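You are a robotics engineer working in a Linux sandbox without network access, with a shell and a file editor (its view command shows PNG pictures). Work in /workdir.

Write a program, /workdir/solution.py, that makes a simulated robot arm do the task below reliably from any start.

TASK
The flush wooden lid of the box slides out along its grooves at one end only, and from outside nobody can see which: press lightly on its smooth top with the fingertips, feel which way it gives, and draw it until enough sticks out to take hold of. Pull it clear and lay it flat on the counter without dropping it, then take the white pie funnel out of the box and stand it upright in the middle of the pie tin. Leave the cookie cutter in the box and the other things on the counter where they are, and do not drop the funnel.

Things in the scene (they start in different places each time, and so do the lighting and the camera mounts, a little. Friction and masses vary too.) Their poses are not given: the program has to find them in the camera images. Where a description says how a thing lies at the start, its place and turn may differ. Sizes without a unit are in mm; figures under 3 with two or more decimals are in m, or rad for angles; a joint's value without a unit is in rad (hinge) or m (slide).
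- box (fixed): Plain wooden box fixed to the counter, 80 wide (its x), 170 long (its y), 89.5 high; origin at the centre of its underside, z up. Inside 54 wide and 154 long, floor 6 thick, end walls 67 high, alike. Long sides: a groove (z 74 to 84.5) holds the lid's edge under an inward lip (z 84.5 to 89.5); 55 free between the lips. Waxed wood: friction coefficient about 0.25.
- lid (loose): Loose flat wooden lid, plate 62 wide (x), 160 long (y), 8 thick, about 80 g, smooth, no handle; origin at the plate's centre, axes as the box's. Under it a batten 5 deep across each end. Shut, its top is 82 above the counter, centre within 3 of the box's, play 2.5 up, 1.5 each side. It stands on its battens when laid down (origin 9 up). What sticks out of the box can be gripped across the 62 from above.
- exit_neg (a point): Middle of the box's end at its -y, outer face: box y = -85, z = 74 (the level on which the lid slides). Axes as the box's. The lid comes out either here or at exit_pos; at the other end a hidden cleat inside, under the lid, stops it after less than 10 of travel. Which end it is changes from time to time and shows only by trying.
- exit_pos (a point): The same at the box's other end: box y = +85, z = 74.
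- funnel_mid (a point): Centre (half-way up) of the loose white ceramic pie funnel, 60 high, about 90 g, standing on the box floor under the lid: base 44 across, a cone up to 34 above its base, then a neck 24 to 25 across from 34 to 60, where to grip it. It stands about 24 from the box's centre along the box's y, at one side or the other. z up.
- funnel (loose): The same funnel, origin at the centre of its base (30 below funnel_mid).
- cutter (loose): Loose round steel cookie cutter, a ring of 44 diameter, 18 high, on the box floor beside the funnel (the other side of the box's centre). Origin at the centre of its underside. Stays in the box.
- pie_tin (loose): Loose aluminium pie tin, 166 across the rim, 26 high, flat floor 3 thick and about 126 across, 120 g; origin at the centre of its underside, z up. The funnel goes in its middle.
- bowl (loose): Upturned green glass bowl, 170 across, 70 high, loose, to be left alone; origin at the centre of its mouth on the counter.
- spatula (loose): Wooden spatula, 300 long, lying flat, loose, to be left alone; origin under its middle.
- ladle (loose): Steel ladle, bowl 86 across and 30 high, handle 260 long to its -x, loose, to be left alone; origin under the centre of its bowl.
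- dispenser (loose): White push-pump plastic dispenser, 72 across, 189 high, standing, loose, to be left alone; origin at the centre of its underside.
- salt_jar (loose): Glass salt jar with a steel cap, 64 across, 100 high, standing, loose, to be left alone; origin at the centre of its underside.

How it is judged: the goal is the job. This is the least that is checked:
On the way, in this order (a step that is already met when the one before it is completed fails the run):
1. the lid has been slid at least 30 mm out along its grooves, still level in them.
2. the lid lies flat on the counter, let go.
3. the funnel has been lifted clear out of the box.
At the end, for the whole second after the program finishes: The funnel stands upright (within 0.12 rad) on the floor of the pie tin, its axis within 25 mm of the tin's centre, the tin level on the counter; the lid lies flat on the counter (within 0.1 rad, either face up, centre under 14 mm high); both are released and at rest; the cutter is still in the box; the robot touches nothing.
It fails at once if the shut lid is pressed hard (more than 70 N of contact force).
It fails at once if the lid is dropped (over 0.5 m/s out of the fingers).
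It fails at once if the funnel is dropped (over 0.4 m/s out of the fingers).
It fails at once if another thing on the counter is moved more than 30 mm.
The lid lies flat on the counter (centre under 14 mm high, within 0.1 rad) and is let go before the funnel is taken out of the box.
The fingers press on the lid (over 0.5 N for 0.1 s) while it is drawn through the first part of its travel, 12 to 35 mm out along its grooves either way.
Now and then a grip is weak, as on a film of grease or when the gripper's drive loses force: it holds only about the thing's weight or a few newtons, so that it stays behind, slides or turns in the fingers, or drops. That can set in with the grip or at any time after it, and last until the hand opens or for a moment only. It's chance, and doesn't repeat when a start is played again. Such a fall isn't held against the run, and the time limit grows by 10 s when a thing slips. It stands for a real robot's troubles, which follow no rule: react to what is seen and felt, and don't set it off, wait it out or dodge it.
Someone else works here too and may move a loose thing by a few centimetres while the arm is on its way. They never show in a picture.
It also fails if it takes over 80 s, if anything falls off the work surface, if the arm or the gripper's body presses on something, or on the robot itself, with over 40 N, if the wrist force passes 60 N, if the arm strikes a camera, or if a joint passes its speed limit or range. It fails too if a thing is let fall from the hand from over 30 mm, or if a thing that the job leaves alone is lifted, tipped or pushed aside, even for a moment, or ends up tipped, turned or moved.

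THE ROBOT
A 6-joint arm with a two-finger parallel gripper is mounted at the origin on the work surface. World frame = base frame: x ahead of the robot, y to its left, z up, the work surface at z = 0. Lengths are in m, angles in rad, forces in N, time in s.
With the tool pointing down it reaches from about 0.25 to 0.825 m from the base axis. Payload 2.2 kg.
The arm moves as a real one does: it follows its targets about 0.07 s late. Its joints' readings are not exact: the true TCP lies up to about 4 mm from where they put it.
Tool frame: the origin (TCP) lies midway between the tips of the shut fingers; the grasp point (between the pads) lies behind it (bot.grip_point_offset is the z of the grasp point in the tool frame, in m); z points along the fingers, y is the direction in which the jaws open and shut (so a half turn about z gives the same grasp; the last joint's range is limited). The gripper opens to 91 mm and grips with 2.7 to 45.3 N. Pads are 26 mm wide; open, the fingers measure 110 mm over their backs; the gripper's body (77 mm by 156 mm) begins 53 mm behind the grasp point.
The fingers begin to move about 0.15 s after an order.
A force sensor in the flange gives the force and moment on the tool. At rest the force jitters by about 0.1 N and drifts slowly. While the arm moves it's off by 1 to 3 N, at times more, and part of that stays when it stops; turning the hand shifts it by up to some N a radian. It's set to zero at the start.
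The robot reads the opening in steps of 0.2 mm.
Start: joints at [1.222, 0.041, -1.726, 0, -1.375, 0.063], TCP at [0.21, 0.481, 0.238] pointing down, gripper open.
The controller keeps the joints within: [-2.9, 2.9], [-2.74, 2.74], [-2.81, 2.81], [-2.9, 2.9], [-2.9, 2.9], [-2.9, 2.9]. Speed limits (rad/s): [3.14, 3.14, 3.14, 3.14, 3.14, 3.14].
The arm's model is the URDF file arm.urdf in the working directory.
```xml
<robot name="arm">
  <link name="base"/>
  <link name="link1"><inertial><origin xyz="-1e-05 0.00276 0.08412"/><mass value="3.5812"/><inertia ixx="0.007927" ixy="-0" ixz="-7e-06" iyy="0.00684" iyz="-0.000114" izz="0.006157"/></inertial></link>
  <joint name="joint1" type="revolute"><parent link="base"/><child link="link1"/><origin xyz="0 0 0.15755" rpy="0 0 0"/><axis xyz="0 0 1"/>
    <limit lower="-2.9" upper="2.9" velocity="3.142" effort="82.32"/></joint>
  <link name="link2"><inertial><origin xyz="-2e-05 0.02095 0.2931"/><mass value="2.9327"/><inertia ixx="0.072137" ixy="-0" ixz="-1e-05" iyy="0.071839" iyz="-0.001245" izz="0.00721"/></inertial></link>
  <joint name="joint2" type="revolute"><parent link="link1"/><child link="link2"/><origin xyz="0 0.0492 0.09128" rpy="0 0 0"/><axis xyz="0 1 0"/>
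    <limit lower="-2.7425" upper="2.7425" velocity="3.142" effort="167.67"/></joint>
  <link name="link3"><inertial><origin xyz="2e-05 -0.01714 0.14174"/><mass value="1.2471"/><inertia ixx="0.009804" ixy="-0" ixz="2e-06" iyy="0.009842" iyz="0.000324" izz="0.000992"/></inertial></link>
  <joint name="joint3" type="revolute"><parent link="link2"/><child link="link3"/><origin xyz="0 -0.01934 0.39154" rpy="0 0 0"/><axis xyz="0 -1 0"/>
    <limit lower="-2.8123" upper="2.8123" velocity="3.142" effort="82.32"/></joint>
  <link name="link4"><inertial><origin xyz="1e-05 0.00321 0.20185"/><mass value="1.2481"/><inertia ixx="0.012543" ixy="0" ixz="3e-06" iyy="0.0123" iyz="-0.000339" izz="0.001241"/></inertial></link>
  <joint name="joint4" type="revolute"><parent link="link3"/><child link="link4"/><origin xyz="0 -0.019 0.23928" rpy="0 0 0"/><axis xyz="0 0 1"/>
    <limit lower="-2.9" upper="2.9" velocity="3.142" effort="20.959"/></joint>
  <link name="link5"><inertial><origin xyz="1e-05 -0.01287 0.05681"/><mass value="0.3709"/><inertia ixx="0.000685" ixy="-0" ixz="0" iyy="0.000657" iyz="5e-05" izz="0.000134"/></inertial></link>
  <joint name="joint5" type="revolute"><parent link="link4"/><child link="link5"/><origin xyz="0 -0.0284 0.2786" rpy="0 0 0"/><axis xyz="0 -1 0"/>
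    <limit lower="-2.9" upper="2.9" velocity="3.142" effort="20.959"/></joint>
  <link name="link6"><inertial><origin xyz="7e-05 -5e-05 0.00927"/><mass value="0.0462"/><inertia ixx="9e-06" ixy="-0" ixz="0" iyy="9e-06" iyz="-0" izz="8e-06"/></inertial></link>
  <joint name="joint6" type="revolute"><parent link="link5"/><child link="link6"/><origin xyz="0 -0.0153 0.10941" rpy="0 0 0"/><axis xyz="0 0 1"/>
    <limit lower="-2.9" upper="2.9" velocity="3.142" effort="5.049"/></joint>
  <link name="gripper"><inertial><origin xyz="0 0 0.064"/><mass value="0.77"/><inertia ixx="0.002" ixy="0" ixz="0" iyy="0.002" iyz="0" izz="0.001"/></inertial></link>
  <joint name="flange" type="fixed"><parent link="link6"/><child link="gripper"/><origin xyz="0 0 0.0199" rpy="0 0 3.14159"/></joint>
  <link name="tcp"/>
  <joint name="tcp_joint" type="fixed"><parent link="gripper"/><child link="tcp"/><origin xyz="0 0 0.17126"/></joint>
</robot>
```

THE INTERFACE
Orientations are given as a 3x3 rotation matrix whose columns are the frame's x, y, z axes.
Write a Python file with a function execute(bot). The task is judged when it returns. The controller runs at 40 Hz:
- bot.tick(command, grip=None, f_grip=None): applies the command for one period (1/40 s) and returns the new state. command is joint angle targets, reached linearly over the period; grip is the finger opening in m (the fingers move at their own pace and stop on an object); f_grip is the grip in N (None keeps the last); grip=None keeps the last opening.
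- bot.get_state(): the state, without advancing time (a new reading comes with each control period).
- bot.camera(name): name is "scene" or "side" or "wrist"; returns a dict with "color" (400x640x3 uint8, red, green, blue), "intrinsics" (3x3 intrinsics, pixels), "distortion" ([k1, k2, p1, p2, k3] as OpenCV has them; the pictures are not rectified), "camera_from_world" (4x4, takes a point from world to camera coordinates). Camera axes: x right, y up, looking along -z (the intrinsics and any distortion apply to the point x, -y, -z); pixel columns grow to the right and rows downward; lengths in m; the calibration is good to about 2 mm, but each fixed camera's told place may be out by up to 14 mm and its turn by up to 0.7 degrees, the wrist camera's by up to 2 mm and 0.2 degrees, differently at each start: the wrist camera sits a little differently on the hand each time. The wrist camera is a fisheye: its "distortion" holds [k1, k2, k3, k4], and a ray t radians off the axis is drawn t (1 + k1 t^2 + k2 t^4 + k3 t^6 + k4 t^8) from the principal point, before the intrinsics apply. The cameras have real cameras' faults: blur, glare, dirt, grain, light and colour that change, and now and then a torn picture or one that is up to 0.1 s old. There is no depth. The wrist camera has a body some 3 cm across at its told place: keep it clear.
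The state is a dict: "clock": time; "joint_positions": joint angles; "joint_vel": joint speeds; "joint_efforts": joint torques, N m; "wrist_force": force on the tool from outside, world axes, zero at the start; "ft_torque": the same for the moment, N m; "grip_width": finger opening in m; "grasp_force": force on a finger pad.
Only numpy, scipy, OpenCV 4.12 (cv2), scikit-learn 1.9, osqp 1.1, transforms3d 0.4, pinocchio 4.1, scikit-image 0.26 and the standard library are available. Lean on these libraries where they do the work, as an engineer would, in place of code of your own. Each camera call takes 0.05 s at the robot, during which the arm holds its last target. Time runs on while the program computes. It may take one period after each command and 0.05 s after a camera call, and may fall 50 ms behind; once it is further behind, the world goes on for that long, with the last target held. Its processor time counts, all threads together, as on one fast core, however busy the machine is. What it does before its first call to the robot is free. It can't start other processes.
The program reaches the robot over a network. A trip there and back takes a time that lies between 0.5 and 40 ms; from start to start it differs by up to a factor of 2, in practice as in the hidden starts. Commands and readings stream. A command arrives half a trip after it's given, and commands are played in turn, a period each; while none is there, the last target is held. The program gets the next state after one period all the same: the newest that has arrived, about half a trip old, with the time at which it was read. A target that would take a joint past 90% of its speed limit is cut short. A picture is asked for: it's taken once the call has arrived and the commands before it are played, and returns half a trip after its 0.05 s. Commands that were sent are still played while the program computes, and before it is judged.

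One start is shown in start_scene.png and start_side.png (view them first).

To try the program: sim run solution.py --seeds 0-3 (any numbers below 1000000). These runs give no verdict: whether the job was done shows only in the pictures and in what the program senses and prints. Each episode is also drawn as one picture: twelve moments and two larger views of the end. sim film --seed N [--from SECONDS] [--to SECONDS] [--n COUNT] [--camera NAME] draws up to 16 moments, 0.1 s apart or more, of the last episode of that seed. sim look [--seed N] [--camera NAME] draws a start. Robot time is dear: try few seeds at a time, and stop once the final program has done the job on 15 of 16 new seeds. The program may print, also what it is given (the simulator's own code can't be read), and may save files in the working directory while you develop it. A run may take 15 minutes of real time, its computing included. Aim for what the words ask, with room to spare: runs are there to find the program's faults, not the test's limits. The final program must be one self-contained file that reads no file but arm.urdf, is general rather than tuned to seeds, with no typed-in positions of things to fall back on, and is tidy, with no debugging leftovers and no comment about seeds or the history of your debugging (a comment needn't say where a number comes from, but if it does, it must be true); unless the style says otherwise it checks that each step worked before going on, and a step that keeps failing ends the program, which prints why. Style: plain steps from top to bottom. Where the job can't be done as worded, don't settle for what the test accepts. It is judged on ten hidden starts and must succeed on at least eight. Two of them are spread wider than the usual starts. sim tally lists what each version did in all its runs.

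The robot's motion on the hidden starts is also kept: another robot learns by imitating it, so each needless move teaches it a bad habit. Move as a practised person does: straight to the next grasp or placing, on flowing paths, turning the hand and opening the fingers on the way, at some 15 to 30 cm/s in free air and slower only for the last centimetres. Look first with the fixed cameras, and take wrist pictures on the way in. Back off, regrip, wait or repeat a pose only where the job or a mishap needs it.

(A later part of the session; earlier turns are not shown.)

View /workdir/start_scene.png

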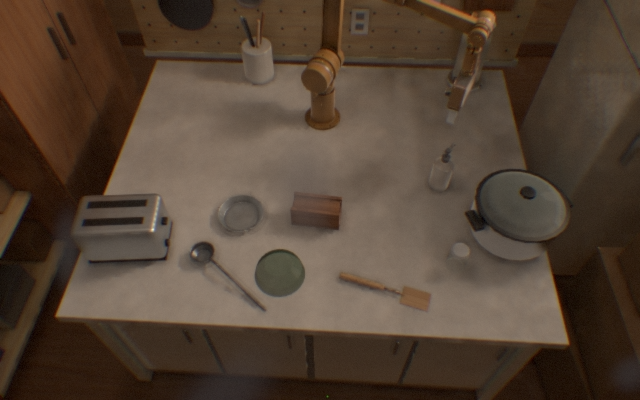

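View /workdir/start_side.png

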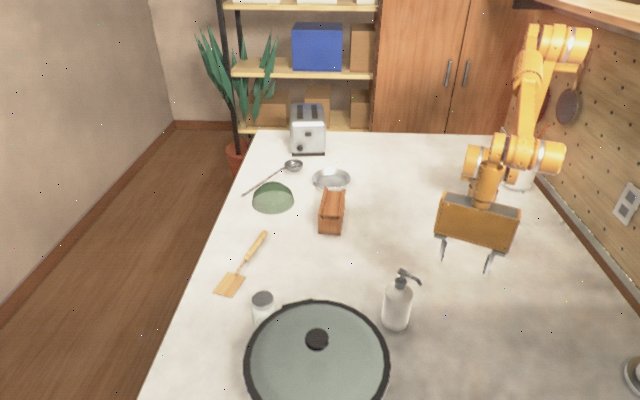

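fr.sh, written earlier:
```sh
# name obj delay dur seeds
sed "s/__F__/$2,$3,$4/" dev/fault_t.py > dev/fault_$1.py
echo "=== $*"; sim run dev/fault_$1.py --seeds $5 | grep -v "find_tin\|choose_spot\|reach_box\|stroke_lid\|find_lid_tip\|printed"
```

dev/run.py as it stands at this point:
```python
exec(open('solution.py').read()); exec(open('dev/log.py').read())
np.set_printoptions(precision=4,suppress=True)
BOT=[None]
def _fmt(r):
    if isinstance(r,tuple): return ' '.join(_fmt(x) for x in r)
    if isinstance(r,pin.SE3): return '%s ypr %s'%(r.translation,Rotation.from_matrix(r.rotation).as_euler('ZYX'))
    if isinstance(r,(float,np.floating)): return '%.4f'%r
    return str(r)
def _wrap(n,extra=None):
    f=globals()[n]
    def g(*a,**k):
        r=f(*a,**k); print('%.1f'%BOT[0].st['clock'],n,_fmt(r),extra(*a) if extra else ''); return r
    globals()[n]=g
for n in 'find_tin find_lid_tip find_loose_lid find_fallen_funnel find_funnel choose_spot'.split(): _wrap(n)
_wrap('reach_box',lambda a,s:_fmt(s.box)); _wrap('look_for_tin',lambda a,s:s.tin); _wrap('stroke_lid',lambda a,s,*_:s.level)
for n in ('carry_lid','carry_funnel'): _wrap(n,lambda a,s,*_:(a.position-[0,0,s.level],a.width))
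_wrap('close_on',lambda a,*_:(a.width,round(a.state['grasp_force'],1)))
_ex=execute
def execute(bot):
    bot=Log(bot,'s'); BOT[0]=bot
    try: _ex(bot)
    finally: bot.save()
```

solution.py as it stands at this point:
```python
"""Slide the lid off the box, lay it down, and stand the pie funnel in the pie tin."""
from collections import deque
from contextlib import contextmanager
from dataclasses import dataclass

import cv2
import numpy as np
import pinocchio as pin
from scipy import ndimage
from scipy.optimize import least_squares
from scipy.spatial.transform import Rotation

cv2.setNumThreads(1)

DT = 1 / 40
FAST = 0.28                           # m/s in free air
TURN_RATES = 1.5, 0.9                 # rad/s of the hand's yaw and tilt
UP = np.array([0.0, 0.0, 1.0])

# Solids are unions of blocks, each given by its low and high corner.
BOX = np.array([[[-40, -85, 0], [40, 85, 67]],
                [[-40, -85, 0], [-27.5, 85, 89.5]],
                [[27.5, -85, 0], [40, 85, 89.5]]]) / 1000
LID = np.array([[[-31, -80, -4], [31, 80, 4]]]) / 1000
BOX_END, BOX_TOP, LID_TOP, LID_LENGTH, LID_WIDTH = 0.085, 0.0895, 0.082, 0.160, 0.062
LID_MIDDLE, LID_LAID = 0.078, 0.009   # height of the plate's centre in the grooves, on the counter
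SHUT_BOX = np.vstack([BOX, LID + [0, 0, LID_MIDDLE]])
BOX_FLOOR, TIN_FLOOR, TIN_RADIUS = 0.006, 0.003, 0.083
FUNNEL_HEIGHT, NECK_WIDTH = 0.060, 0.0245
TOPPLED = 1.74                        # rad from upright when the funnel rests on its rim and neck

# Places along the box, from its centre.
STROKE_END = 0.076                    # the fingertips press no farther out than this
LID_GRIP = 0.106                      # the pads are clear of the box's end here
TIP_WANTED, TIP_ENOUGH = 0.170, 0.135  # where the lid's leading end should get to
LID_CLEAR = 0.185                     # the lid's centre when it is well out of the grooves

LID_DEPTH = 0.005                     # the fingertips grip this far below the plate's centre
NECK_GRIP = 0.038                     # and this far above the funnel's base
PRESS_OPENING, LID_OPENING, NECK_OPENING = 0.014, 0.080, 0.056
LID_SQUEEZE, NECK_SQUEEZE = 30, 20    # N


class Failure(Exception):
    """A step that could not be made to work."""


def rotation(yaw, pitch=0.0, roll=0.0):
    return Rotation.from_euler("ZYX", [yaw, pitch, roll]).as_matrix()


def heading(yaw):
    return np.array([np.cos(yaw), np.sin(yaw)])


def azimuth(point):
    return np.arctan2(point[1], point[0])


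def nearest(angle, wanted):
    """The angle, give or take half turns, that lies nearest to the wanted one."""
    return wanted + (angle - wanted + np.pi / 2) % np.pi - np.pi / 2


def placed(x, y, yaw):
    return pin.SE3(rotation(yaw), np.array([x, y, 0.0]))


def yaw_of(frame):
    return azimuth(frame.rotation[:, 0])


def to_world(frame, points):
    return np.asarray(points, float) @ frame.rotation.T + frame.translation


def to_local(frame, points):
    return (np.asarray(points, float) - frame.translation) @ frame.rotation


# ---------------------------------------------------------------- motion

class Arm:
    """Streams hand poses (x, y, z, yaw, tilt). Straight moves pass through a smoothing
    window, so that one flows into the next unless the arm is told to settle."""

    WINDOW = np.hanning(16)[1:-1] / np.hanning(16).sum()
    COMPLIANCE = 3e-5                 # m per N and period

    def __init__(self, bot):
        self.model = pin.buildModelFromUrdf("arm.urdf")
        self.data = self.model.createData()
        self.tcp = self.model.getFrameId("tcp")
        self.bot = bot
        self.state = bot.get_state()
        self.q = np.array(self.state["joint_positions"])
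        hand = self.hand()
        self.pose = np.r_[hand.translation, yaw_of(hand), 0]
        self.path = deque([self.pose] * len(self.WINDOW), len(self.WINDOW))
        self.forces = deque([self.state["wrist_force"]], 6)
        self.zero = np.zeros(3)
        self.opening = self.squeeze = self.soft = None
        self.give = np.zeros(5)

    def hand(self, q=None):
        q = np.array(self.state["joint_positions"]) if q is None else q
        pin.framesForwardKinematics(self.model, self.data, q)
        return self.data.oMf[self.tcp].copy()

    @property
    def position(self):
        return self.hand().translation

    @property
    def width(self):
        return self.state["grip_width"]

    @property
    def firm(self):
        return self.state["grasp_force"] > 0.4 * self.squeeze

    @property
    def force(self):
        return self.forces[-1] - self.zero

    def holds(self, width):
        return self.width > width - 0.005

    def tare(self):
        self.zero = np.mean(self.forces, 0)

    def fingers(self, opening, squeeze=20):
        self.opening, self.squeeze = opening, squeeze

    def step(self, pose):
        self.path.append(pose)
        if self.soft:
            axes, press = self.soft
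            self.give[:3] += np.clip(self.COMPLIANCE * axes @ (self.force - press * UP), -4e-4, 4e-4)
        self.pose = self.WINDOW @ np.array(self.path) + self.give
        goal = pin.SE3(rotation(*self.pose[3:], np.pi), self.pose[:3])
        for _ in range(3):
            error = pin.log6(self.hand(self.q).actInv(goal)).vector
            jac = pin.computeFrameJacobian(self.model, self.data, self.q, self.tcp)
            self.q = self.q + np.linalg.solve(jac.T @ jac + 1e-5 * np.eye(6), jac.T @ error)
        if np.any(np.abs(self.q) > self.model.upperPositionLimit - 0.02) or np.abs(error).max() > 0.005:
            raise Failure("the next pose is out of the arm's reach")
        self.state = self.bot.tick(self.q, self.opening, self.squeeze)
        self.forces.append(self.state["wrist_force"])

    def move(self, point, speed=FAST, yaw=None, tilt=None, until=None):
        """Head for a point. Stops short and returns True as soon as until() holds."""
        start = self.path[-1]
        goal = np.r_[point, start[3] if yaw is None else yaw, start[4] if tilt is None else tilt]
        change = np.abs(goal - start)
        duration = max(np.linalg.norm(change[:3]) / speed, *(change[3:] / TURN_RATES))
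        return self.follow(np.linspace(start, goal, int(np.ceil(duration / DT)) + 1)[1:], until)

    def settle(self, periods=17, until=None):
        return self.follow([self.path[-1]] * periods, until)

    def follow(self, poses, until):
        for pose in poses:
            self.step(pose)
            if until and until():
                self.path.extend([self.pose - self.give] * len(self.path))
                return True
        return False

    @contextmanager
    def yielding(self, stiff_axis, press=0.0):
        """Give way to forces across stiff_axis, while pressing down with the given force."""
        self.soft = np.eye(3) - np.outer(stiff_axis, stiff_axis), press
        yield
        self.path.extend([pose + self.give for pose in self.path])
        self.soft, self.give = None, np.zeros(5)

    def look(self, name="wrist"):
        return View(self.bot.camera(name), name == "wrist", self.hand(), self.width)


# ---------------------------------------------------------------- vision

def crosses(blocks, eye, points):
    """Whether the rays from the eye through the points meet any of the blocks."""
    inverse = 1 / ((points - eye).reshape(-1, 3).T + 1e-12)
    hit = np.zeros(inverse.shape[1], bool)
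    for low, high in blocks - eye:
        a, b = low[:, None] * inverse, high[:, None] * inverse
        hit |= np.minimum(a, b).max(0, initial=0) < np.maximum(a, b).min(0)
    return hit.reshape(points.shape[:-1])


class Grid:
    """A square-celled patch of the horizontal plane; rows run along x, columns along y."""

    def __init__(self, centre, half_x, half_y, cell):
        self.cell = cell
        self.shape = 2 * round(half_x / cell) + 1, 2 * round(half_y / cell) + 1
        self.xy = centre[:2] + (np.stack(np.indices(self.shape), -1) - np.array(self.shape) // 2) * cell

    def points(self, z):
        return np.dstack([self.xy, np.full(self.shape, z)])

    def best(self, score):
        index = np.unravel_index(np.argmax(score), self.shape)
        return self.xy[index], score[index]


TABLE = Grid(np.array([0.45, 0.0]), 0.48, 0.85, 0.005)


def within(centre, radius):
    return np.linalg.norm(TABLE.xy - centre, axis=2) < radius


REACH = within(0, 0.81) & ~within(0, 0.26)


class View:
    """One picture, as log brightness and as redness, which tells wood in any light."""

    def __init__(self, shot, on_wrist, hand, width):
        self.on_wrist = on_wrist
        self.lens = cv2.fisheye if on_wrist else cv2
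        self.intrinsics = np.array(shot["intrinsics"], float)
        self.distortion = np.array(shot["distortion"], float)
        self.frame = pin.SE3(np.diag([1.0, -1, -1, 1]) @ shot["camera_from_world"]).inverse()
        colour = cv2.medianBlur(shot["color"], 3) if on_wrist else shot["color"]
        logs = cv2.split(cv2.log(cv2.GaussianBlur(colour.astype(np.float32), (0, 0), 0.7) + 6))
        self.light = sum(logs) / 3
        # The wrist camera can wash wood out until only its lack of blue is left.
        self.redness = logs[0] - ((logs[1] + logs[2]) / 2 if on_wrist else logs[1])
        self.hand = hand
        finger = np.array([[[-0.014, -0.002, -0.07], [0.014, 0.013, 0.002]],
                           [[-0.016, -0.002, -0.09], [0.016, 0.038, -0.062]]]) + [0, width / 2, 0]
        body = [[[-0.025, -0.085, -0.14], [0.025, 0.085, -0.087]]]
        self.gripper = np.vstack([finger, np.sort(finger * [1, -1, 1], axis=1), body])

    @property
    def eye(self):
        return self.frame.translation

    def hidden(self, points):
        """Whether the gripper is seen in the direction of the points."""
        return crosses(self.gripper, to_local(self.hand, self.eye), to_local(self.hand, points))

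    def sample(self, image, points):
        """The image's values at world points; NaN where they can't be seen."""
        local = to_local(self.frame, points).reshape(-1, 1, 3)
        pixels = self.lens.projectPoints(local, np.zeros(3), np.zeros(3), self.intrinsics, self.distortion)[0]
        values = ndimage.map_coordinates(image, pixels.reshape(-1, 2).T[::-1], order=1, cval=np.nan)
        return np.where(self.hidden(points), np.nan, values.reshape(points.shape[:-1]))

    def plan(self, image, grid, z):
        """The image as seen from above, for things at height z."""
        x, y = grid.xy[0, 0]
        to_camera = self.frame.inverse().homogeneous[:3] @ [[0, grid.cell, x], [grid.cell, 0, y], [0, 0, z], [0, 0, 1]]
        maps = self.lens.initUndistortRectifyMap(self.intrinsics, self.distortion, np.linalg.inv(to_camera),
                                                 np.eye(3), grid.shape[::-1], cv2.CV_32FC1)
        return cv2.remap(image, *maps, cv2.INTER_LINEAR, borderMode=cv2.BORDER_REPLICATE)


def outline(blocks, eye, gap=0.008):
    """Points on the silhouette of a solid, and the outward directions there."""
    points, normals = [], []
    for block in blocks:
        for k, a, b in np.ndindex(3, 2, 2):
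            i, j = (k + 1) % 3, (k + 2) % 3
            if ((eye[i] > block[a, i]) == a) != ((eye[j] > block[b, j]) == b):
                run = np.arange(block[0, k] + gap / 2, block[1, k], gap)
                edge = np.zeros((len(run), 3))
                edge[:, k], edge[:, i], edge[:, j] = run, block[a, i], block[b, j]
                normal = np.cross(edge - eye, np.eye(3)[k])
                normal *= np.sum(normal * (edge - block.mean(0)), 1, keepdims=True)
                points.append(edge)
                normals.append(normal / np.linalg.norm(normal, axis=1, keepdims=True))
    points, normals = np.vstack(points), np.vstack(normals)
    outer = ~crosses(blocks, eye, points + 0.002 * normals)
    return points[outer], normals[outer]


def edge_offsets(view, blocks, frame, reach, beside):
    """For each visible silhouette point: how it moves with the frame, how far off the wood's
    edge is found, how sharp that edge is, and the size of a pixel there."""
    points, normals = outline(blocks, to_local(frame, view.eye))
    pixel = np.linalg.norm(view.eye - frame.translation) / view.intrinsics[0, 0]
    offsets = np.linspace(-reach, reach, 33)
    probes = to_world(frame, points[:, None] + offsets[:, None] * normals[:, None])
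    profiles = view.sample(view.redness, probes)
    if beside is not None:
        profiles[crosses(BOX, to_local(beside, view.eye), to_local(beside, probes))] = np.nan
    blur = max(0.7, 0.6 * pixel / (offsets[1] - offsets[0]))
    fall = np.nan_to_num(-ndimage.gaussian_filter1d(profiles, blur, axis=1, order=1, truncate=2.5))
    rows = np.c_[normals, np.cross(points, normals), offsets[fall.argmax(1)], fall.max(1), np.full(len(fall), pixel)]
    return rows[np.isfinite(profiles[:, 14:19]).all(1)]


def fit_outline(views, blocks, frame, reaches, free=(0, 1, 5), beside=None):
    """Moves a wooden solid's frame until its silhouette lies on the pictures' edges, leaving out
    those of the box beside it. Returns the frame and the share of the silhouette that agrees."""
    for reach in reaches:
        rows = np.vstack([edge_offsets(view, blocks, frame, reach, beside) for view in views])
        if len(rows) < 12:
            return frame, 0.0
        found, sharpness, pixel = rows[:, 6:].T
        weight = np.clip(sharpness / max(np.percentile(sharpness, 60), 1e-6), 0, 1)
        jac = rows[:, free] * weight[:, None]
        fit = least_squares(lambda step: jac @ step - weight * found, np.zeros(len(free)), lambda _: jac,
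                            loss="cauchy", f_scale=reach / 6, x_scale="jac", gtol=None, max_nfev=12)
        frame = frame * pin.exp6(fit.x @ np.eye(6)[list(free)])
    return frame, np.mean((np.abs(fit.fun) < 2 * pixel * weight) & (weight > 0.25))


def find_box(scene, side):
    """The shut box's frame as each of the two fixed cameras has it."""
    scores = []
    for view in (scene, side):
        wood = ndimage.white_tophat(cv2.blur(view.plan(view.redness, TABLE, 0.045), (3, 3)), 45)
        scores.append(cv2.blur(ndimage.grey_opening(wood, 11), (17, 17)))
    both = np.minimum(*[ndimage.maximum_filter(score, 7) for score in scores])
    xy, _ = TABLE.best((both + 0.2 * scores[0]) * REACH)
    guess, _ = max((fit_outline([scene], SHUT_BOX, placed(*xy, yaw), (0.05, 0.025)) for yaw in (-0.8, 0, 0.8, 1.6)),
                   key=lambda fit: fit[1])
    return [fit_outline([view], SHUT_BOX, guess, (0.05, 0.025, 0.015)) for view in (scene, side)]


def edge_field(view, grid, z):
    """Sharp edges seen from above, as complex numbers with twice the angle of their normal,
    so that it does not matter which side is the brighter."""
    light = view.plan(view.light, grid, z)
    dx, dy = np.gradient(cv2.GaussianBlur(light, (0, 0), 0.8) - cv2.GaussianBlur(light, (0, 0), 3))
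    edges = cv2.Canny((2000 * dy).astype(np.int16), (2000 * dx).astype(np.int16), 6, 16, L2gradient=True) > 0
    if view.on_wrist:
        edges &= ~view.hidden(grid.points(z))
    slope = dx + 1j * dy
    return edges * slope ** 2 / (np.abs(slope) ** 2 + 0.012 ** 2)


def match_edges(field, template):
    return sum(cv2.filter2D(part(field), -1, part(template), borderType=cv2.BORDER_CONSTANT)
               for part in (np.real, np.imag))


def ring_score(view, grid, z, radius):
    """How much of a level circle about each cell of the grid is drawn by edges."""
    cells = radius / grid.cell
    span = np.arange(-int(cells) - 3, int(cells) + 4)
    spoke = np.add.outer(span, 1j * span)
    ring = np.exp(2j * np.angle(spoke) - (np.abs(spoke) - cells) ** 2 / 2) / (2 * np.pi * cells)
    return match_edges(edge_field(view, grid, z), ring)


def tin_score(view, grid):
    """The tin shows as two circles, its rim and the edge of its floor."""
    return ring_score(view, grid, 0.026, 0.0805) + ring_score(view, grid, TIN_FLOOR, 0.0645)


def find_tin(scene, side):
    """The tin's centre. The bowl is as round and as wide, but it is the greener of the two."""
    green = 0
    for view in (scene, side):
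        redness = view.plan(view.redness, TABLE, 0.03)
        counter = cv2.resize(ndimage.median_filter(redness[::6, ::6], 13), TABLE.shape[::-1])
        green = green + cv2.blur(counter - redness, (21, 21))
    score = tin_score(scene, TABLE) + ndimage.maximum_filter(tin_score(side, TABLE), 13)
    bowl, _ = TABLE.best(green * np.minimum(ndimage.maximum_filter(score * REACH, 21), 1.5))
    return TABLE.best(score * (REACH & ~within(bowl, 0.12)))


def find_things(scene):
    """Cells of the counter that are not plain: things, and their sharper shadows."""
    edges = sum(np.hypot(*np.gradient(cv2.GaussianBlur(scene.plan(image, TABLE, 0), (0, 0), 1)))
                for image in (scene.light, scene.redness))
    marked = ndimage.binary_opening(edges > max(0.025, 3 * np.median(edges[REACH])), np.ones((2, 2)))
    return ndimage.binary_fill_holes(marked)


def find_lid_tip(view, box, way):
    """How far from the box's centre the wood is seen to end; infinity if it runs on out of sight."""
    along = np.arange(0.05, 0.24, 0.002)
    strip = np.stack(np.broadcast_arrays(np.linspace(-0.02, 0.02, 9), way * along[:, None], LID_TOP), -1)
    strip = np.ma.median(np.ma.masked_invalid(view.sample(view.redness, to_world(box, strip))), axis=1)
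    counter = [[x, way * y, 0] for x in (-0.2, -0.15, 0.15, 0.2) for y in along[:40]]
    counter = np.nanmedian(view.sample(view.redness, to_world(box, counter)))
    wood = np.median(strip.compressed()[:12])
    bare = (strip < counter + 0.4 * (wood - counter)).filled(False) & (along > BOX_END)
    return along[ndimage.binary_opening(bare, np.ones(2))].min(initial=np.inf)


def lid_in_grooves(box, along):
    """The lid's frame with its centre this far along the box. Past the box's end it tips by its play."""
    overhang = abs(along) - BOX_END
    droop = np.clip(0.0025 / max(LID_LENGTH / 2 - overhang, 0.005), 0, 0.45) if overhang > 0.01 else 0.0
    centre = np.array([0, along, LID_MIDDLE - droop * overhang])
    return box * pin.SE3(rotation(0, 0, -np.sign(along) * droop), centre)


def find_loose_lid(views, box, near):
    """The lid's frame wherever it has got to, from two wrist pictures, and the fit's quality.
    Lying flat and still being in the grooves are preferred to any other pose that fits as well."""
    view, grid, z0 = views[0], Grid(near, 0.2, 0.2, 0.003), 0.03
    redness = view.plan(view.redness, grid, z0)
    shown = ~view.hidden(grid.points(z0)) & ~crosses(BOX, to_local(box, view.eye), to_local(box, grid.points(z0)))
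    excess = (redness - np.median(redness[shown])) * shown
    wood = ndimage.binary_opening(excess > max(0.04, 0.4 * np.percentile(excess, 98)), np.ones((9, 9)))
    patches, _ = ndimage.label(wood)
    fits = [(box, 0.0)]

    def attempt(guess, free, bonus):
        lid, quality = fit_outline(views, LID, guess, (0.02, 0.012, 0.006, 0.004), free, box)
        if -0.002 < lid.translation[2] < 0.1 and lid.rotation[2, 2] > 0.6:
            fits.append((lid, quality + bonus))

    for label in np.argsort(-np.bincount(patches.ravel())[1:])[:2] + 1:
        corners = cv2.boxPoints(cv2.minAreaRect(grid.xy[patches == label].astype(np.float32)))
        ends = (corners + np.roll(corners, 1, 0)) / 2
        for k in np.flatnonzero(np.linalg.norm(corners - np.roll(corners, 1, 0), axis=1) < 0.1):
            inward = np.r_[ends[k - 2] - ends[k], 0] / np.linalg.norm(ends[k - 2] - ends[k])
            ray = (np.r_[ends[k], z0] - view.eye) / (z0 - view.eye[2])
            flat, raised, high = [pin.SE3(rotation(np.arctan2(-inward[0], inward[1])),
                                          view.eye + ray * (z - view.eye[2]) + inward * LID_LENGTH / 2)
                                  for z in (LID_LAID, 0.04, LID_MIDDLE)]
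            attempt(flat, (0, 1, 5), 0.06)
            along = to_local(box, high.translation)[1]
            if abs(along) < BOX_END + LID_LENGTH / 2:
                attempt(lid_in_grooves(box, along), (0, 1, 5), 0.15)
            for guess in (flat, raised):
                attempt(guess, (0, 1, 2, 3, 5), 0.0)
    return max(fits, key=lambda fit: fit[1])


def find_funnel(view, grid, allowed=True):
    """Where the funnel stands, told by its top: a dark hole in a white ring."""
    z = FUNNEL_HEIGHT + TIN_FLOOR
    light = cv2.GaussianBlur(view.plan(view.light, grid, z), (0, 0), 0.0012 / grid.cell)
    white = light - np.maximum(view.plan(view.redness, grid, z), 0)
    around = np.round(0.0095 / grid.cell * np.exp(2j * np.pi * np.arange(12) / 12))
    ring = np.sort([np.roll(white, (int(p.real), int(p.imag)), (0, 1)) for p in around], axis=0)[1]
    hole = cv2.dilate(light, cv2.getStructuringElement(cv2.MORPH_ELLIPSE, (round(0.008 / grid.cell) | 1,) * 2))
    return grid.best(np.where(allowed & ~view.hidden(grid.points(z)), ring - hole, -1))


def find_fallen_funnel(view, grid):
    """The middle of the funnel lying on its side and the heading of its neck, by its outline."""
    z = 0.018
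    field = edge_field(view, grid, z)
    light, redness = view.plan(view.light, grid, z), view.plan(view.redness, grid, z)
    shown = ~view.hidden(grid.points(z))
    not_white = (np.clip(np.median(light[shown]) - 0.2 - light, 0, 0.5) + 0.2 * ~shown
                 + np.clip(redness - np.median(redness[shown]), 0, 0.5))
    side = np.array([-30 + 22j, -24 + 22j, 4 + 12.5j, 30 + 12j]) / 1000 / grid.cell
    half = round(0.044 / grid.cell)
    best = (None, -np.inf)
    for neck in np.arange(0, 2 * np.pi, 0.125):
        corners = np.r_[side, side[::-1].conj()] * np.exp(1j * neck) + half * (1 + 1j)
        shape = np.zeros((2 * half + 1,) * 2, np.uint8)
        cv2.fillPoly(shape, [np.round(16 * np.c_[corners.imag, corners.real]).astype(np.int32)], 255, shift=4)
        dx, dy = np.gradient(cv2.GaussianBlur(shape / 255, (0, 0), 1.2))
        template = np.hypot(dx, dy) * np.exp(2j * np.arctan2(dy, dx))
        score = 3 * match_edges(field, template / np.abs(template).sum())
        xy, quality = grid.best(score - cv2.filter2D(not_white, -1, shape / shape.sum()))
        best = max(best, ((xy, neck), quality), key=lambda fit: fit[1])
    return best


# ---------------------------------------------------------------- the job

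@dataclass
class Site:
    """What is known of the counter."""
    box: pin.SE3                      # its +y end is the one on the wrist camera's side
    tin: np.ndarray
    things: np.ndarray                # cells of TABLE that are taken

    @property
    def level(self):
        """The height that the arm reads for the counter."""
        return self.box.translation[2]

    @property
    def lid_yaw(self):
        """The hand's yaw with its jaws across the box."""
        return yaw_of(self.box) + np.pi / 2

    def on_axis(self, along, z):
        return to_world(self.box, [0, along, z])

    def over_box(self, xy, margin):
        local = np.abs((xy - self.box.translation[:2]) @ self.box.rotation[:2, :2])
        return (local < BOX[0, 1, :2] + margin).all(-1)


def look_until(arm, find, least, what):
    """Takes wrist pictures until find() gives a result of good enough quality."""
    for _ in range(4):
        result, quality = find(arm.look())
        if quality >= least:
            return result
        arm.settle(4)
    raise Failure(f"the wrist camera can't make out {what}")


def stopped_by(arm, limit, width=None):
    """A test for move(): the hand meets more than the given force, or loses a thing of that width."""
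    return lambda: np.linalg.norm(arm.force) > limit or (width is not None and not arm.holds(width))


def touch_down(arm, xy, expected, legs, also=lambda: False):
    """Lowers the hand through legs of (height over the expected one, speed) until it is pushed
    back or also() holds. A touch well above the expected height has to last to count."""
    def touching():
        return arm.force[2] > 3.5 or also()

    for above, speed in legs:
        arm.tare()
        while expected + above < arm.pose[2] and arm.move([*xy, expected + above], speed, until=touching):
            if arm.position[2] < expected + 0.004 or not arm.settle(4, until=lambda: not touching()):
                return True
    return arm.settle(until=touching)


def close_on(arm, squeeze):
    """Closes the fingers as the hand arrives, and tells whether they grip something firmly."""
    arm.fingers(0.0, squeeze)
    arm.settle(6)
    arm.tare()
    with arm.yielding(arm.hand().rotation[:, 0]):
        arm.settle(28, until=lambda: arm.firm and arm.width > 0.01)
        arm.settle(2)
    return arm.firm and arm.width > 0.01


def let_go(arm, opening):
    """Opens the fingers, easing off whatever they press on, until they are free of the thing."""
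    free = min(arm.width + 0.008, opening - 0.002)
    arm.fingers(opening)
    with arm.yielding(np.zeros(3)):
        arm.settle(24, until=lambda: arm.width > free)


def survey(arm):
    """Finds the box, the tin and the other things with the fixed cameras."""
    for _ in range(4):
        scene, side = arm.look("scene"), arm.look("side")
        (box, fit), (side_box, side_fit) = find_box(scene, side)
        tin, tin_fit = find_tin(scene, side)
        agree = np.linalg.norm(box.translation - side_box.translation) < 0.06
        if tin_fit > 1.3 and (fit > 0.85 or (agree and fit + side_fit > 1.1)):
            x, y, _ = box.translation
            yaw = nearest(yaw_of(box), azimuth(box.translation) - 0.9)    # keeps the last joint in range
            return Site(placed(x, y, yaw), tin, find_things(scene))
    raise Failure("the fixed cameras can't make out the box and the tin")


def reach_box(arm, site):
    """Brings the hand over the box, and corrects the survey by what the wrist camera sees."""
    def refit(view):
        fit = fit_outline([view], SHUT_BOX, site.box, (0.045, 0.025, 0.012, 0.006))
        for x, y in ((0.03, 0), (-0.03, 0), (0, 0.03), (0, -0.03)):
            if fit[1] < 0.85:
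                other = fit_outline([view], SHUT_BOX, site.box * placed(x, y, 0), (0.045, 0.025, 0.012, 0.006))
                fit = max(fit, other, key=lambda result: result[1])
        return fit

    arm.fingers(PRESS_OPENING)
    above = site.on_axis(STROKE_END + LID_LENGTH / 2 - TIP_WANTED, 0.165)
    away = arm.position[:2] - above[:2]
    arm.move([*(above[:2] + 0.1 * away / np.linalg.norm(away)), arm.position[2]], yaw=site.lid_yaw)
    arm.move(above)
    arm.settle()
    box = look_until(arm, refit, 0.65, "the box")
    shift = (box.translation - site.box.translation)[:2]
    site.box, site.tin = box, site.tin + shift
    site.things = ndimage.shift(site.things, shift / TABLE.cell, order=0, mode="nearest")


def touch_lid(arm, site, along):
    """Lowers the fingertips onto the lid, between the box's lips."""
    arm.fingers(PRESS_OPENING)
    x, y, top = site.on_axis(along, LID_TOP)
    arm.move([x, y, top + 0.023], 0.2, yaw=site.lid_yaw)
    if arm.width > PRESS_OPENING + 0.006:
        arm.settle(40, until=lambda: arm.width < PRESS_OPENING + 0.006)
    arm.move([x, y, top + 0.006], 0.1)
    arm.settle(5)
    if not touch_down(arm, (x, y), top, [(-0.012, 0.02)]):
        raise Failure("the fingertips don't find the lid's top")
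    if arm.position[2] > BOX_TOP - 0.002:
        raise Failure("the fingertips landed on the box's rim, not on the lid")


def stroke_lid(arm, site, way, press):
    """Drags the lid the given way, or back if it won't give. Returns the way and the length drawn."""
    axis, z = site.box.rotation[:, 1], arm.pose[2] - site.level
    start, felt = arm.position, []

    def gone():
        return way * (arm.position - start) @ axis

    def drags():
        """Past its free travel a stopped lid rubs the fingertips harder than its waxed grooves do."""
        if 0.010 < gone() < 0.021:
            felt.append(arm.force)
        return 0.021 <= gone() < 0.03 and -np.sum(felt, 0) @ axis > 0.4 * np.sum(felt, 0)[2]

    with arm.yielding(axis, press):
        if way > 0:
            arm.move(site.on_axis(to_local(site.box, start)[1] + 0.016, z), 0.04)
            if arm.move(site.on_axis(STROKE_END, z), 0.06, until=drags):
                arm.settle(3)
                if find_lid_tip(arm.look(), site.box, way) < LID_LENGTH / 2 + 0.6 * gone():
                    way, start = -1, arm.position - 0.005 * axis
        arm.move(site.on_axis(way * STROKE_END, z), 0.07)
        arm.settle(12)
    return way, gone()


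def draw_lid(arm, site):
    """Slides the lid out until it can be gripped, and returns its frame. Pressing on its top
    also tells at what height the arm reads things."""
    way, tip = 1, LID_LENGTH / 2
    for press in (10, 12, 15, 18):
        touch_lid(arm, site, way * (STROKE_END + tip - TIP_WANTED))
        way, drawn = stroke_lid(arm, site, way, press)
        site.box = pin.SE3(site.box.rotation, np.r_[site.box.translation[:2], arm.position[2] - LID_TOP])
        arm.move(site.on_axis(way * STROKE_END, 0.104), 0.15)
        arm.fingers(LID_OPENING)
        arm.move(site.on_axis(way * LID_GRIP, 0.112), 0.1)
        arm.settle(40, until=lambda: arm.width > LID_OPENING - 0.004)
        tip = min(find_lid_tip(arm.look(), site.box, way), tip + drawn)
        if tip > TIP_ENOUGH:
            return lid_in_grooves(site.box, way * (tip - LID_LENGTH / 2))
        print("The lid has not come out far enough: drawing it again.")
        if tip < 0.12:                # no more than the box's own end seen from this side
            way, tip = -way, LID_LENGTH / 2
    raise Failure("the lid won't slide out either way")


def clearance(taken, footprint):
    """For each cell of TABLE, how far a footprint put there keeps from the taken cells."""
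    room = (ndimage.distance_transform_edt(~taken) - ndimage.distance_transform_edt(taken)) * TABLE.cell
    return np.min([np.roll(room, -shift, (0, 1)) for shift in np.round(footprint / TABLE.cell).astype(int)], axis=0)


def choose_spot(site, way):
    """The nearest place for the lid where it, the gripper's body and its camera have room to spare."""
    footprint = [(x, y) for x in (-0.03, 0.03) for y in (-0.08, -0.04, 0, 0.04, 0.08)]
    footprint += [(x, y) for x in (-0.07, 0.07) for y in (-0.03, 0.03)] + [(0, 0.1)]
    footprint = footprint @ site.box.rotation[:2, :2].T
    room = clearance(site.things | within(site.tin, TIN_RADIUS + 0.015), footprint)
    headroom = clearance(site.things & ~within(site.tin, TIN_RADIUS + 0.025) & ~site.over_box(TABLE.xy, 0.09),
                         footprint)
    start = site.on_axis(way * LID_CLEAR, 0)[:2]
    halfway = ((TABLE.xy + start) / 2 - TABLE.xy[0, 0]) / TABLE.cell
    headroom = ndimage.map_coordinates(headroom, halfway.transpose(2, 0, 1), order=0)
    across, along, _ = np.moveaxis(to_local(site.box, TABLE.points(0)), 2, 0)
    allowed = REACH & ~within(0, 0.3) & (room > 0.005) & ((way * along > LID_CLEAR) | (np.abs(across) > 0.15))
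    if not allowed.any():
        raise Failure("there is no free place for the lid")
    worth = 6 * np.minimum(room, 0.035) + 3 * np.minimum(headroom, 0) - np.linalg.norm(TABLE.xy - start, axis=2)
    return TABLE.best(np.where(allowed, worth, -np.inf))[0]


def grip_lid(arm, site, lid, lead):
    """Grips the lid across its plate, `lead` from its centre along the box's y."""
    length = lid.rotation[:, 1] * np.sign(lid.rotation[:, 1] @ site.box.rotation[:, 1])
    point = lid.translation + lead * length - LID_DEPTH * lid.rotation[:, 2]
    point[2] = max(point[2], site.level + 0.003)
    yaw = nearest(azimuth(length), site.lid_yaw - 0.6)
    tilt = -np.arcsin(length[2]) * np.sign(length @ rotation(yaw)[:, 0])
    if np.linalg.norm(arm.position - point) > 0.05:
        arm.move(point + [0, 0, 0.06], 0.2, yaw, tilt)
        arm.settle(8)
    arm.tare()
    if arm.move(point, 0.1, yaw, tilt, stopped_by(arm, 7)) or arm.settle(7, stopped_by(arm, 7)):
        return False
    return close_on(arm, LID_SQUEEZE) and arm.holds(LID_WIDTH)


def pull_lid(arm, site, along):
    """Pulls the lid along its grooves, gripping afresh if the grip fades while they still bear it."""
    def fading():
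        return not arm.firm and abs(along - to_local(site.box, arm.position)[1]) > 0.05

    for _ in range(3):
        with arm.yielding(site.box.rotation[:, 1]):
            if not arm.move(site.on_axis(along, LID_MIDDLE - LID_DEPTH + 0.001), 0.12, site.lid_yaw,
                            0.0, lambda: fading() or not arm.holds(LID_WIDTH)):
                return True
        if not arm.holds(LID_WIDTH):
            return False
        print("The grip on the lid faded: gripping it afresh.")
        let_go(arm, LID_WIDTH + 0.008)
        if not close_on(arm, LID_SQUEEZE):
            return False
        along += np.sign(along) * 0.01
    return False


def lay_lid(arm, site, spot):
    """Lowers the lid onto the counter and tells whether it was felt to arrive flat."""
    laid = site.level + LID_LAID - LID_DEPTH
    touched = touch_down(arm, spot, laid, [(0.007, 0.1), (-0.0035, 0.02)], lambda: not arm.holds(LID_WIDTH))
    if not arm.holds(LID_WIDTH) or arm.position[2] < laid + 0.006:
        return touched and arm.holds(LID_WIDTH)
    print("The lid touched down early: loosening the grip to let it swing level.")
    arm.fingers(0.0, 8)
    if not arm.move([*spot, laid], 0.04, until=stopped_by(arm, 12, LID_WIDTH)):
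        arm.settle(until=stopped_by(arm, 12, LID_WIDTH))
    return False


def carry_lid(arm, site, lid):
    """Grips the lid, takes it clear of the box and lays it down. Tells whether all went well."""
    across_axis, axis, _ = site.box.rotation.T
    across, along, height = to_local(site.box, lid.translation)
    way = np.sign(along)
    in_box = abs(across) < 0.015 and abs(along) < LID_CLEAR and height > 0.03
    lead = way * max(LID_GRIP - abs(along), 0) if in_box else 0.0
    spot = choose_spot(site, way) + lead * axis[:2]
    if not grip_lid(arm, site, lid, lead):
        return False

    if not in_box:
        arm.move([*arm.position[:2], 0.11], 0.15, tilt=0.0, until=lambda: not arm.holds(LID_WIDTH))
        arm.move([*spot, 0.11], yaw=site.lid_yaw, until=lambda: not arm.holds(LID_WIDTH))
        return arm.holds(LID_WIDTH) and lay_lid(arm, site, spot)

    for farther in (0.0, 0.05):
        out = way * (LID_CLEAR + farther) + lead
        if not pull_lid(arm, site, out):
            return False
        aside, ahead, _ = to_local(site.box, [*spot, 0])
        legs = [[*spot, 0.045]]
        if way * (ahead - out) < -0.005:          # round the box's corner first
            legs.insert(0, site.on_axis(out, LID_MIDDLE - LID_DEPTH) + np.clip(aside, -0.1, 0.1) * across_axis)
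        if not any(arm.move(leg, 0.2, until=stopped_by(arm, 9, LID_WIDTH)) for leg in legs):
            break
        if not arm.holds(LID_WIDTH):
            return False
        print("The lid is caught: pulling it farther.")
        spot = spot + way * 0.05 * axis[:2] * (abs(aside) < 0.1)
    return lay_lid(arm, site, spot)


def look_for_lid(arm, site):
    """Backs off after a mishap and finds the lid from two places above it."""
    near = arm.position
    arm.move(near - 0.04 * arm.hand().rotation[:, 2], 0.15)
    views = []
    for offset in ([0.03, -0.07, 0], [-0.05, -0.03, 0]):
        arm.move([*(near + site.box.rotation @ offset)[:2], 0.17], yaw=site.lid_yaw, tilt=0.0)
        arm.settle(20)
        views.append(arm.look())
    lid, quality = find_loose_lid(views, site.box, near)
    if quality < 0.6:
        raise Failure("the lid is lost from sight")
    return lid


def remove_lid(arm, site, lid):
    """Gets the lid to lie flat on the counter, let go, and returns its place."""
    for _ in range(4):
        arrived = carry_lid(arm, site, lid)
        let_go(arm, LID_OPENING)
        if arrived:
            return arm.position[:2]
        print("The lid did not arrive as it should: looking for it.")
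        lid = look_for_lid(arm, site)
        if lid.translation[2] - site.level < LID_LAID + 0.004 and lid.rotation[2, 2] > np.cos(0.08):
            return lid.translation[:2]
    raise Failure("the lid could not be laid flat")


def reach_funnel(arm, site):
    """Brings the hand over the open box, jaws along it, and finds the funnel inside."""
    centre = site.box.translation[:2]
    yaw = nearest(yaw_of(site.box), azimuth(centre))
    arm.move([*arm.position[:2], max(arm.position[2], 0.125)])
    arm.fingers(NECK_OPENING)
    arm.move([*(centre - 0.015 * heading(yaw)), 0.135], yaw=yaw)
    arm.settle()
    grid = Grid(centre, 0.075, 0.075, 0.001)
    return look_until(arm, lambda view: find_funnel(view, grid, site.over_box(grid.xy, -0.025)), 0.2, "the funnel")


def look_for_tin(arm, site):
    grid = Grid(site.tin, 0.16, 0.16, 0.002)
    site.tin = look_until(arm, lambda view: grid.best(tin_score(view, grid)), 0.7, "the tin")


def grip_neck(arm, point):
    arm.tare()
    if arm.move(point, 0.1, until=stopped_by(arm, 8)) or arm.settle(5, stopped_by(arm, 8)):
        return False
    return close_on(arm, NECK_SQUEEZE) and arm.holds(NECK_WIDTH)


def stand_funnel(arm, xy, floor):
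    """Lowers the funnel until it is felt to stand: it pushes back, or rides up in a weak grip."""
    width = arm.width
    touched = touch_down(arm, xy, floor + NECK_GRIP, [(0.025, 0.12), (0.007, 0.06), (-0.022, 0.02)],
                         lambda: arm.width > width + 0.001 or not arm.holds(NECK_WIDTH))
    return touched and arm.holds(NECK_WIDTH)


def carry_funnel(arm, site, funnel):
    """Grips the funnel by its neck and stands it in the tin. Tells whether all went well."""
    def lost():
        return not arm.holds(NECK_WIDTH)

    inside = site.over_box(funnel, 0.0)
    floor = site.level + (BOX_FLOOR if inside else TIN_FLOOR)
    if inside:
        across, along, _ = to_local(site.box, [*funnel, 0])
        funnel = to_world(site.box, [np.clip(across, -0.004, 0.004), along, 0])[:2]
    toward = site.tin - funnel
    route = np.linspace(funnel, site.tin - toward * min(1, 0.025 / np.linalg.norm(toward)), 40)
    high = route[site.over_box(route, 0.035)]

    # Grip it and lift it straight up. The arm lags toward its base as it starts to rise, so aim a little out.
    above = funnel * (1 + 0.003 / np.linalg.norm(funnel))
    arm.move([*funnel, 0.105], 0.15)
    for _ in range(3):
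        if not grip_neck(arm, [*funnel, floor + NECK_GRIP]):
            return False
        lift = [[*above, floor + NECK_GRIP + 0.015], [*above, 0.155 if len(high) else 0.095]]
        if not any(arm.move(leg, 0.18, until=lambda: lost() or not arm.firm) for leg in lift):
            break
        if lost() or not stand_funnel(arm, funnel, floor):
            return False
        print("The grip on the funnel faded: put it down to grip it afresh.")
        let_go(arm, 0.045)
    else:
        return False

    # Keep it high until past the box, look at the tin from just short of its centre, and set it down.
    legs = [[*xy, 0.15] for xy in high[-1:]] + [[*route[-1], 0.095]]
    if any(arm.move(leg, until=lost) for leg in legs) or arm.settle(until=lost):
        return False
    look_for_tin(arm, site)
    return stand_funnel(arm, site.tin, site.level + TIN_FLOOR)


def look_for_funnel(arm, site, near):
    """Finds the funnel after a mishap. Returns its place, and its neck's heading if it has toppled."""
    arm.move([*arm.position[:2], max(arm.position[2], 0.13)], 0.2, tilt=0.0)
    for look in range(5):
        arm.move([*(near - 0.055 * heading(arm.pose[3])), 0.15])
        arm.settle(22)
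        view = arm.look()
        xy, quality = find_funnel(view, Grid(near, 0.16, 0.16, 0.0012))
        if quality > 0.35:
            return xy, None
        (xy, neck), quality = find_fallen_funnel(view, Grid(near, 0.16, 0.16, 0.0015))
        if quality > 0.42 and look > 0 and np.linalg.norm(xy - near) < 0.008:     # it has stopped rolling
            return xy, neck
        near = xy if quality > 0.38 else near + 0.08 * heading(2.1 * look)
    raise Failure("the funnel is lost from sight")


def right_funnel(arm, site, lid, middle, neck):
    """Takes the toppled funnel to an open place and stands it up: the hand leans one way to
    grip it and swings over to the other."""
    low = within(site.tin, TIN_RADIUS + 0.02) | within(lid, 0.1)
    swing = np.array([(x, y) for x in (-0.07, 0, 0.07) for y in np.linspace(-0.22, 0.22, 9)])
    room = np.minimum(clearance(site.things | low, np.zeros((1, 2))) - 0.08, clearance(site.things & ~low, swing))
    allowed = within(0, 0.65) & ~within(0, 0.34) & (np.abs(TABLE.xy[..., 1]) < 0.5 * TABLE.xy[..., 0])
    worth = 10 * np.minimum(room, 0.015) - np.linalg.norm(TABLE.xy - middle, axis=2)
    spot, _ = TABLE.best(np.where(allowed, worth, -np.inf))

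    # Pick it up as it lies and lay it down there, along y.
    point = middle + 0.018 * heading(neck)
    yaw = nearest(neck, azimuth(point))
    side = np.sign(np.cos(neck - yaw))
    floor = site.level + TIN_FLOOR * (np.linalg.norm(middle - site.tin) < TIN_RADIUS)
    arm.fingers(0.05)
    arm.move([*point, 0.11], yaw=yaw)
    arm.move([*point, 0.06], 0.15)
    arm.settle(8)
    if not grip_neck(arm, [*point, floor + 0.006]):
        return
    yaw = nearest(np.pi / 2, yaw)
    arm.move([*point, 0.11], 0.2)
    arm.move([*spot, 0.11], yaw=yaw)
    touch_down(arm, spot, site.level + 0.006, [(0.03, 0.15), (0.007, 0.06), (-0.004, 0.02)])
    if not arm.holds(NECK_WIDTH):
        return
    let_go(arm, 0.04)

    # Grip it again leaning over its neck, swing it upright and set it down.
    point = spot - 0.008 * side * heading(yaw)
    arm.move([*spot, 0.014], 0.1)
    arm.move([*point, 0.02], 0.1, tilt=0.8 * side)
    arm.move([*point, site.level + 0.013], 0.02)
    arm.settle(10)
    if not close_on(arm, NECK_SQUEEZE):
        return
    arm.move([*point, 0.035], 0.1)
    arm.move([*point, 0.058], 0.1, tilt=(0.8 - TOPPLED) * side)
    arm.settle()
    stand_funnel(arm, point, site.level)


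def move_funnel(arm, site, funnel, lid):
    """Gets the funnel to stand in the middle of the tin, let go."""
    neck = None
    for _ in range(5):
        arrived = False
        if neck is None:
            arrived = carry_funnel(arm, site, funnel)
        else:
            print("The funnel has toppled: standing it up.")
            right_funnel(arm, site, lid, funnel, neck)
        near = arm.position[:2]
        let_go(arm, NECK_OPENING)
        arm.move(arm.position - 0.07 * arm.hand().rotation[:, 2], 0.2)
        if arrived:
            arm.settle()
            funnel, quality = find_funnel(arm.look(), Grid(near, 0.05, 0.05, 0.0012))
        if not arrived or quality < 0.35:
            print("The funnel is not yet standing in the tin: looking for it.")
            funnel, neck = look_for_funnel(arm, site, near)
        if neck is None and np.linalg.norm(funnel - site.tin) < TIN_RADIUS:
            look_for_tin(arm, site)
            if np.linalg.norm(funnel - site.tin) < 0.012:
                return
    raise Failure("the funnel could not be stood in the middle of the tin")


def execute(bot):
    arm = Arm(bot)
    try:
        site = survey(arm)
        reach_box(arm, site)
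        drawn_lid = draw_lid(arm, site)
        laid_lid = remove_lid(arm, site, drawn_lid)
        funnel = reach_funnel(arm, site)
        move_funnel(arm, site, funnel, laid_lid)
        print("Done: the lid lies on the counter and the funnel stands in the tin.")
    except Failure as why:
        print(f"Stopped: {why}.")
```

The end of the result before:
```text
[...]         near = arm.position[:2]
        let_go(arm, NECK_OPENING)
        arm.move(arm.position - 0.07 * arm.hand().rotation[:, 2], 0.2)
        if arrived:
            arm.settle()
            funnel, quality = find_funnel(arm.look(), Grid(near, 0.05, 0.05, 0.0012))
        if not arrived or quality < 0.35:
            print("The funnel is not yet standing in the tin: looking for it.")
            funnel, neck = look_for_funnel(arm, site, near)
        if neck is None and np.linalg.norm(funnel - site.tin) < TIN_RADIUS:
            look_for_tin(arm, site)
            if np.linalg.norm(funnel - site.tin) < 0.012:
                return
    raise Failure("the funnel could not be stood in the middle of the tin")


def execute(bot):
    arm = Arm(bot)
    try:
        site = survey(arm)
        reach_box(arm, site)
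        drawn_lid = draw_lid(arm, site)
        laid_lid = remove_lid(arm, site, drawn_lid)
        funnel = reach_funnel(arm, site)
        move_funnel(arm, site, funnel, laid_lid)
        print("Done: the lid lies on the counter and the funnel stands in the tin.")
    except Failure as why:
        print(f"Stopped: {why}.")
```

```bash
cd /workdir; python - <<'E'
s=open('solution.py').read()
def rep(a,b):
    global s
    assert s.count(a)==1,a
    s=s.replace(a,b)
rep('''    if inside:
        across, along, _ = to_local(site.box, [*funnel, 0])
        funnel = to_world(site.box, [np.clip(across, -0.004, 0.004), along, 0])[:2]
''','''    across, along, _ = to_local(site.box, [*funnel, 0])
    yaw = arm.pose[3]
    if inside:
        funnel = to_world(site.box, [np.clip(across, -0.004, 0.004), along, 0])[:2]
    if site.over_box(funnel, 0.05):               # the jaws open along the nearest wall
        yaw = nearest(site.lid_yaw if not inside and abs(across) < 0.05 else yaw_of(site.box), azimuth(funnel))
''')
rep("    arm.move([*funnel, 0.105], 0.15)\n","    arm.move([*funnel, 0.105], 0.15, yaw)\n")
rep('''    """Moves a wooden solid's frame until its silhouette lies on the pictures' edges, leaving out
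    those of the box beside it. Returns the frame and the share of the silhouette that agrees."""''','''    """Moves a wooden solid's frame until its silhouette lies on the pictures' edges, leaving out
    those of the box beside it. `free` picks from x, y, z and the turns about them.
    Returns the frame and the share of the silhouette that agrees."""''')
rep("        finger = np.array([[[-0.014","        # The fingers, their slides and the body as the wrist camera sees them, in the hand's frame.\n        finger = np.array([[[-0.014")
rep("    side = np.array([-30 + 22j, -24 + 22j, 4 + 12.5j, 30 + 12j]) / 1000 / grid.cell\n","    side = np.array([-30 + 22j, -24 + 22j, 4 + 12.5j, 30 + 12j]) / 1000 / grid.cell     # height + radius * j\n")
open('solution.py','w').write(s)
E
python - <<'E'
s=open('/workdir/dev/run.py').read().replace("exec(open('solution.py').read())","exec(open('solution.py').read().replace('> 0.4 * np.sum(felt','> 9 * np.sum(felt'))")
open('/workdir/dev/fault_nofeel.py','w').write(s)
E
sim run dev/fault_nofeel.py --seeds 3 | grep -v "close_on.True"; bash dev/fr.sh h 1 1.6 0.3 4-5 | grep -v close_on.True;  bash dev/fr.sh i 1 2.5 0.3 1 | grep -v close_on.True; bash dev/fr.sh j 0 0.62 0.35 6 | grep -v close_on.True
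```

```text
seed 3: ran (24.82 s, 0.06 s of it while the program computed)
  peaks (forces smoothed over 0.04 s; joint_speed as a share of its limit): {'wrist_N': 17.65, 'joint_speed': 0.63}; upsets: ['pie_tin was moved 25 mm at 12.2 s']
  printed:
    0.0 find_tin [ 0.675 -0.22 ] 2.6796 
    2.3 reach_box None [0.4656 0.1377 0.    ] ypr [0.0408 0.     0.    ]
    5.6 stroke_lid 1 0.0867 0.0
    6.5 find_lid_tip 0.1140 
    The lid has not come out far enough: drawing it again.
    9.8 stroke_lid -1 0.0867 -0.0012345976761889282
    10.7 find_lid_tip inf 
    10.7 choose_spot [ 0.38  -0.175] 
    14.4 carry_lid True (array([ 0.3808, -0.1954,  0.0053]), 0.061712)
    16.8 find_funnel [0.4656 0.1647] 1.3714 
    21.0 look_for_tin None [ 0.6558 -0.1944]
    22.3 carry_funnel True (array([ 0.656 , -0.1944,  0.0405]), 0.023896)
    23.4 find_funnel [ 0.656  -0.1944] 1.1866 
    23.4 look_for_tin None [ 0.6558 -0.1944]
    Done: the lid lies on the counter and the funnel stands in the tin.
    log data/s_222293101.pkl
seed 3 drawn, picture: /workdir/pics/film_60_3.png
1 run
=== h 1 1.6 0.3 4-5
seed 4: ran (41.66 s, 0.93 s of it while the program computed)
  peaks (forces smoothed over 0.04 s; joint_speed as a share of its limit): {'wrist_N': 18.03, 'joint_speed': 0.43}
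    11.4 carry_lid True (array([0.3499, 0.1866, 0.0048]), 0.061712)
    13.6 find_funnel [0.5844 0.1694] 0.9916 
    17.4 carry_funnel False (array([ 0.5525, -0.1637,  0.1261]), 0.0174)
    The funnel is not yet standing in the tin: looking for it.
    19.3 find_funnel [ 0.6125 -0.1493] 0.0647 
    19.3 find_fallen_funnel [ 0.644  -0.1487] 5.7500 0.5941 
    20.6 find_funnel [ 0.7172 -0.1151] 0.0563 
    20.6 find_fallen_funnel [ 0.644  -0.1457] 5.8750 0.5876 
    The funnel has toppled: standing it up.
    The funnel is not yet standing in the tin: looking for it.
    34.4 find_funnel [ 0.4121 -0.1722] 1.0117 
    37.8 look_for_tin None [ 0.5379 -0.3836]
    39.1 carry_funnel True (array([ 0.5389, -0.3846,  0.0434]), 0.023664)
    40.2 find_funnel [ 0.5401 -0.3858] 0.9878 
    40.2 look_for_tin None [ 0.5379 -0.3836]
    Done: the lid lies on the counter and the funnel stands in the tin.
    log data/s_222345364.pkl
seed 5: ran (42.87 s, 0.87 s of it while the program computed)
  peaks (forces smoothed over 0.04 s; joint_speed as a share of its limit): {'wrist_N': 19.79, 'joint_speed': 0.6}
    11.7 carry_lid True (array([ 0.4719, -0.1829,  0.0041]), 0.061712)
    14.0 find_funnel [0.6734 0.0908] 1.7783 
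    17.8 carry_funnel False (array([ 0.5726, -0.2303,  0.1287]), 0.0174)
    The funnel is not yet standing in the tin: looking for it.
    19.7 find_funnel [ 0.7106 -0.3647] 0.0000 
    19.7 find_fallen_funnel [ 0.5426 -0.2198] 3.8750 0.4959 
    20.8 find_funnel [ 0.521  -0.2438] -0.0504 
    20.8 find_fallen_funnel [ 0.5441 -0.2198] 3.7500 0.4382 
    The funnel has toppled: standing it up.
    The funnel is not yet standing in the tin: looking for it.
    35.0 find_funnel [0.4586 0.0215] 1.9473 
    39.1 look_for_tin None [ 0.5137 -0.3949]
    40.4 carry_funnel True (array([ 0.5147, -0.396 ,  0.0432]), 0.023664)
    41.4 find_funnel [ 0.5159 -0.396 ] 1.6997 
    41.4 look_for_tin None [ 0.5157 -0.3949]
    Done: the lid lies on the counter and the funnel stands in the tin.
    log data/s_222354299.pkl
seed 4 drawn, picture: /workdir/pics/film_62_4.png
seed 5 drawn, picture: /workdir/pics/film_62_5.png
2 run
=== i 1 2.5 0.3 1
seed 1: ran (21.36 s, 0.12 s of it while the program computed)
  peaks (forces smoothed over 0.04 s; joint_speed as a share of its limit): {'wrist_N': 16.18, 'joint_speed': 0.65}
    12.2 carry_lid True (array([ 0.3956, -0.1884,  0.0052]), 0.061712)
    14.4 find_funnel [0.6164 0.0016] 0.3879 
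    18.0 look_for_tin None [ 0.5845 -0.2637]
    18.9 carry_funnel True (array([ 0.5849, -0.264 ,  0.057 ]), 0.025056000000000002)
    19.9 find_funnel [ 0.5801 -0.2628] 1.8799 
    19.9 look_for_tin None [ 0.5845 -0.2657]
    Done: the lid lies on the counter and the funnel stands in the tin.
    log data/s_222384525.pkl
seed 1 drawn, picture: /workdir/pics/film_63_1.png
1 run
=== j 0 0.62 0.35 6
seed 6: ran (26.72 s, 0.28 s of it while the program computed)
  peaks (forces smoothed over 0.04 s; joint_speed as a share of its limit): {'wrist_N': 15.24, 'joint_speed': 0.6}
    10.2 carry_lid False (array([ 0.6422, -0.2486,  0.0709]), 0.05684)
    The lid did not arrive as it should: looking for it.
    12.7 find_loose_lid [ 0.6504 -0.173   0.0695] ypr [-0.0564 -0.0007  0.1208] 1.0300 
    16.6 carry_lid True (array([ 0.6303, -0.2714,  0.0073]), 0.06148)
    18.8 find_funnel [ 0.66   -0.0017] 0.4552 
    23.0 look_for_tin None [ 0.4747 -0.3889]
    24.2 carry_funnel True (array([ 0.4746, -0.3893,  0.0433]), 0.023664)
    25.3 find_funnel [ 0.4746 -0.3905] 1.0252 
    25.3 look_for_tin None [ 0.4747 -0.3889]
    Done: the lid lies on the counter and the funnel stands in the tin.
    log data/s_222424503.pkl
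seed 6 drawn, picture: /workdir/pics/film_64_6.png
1 run
```

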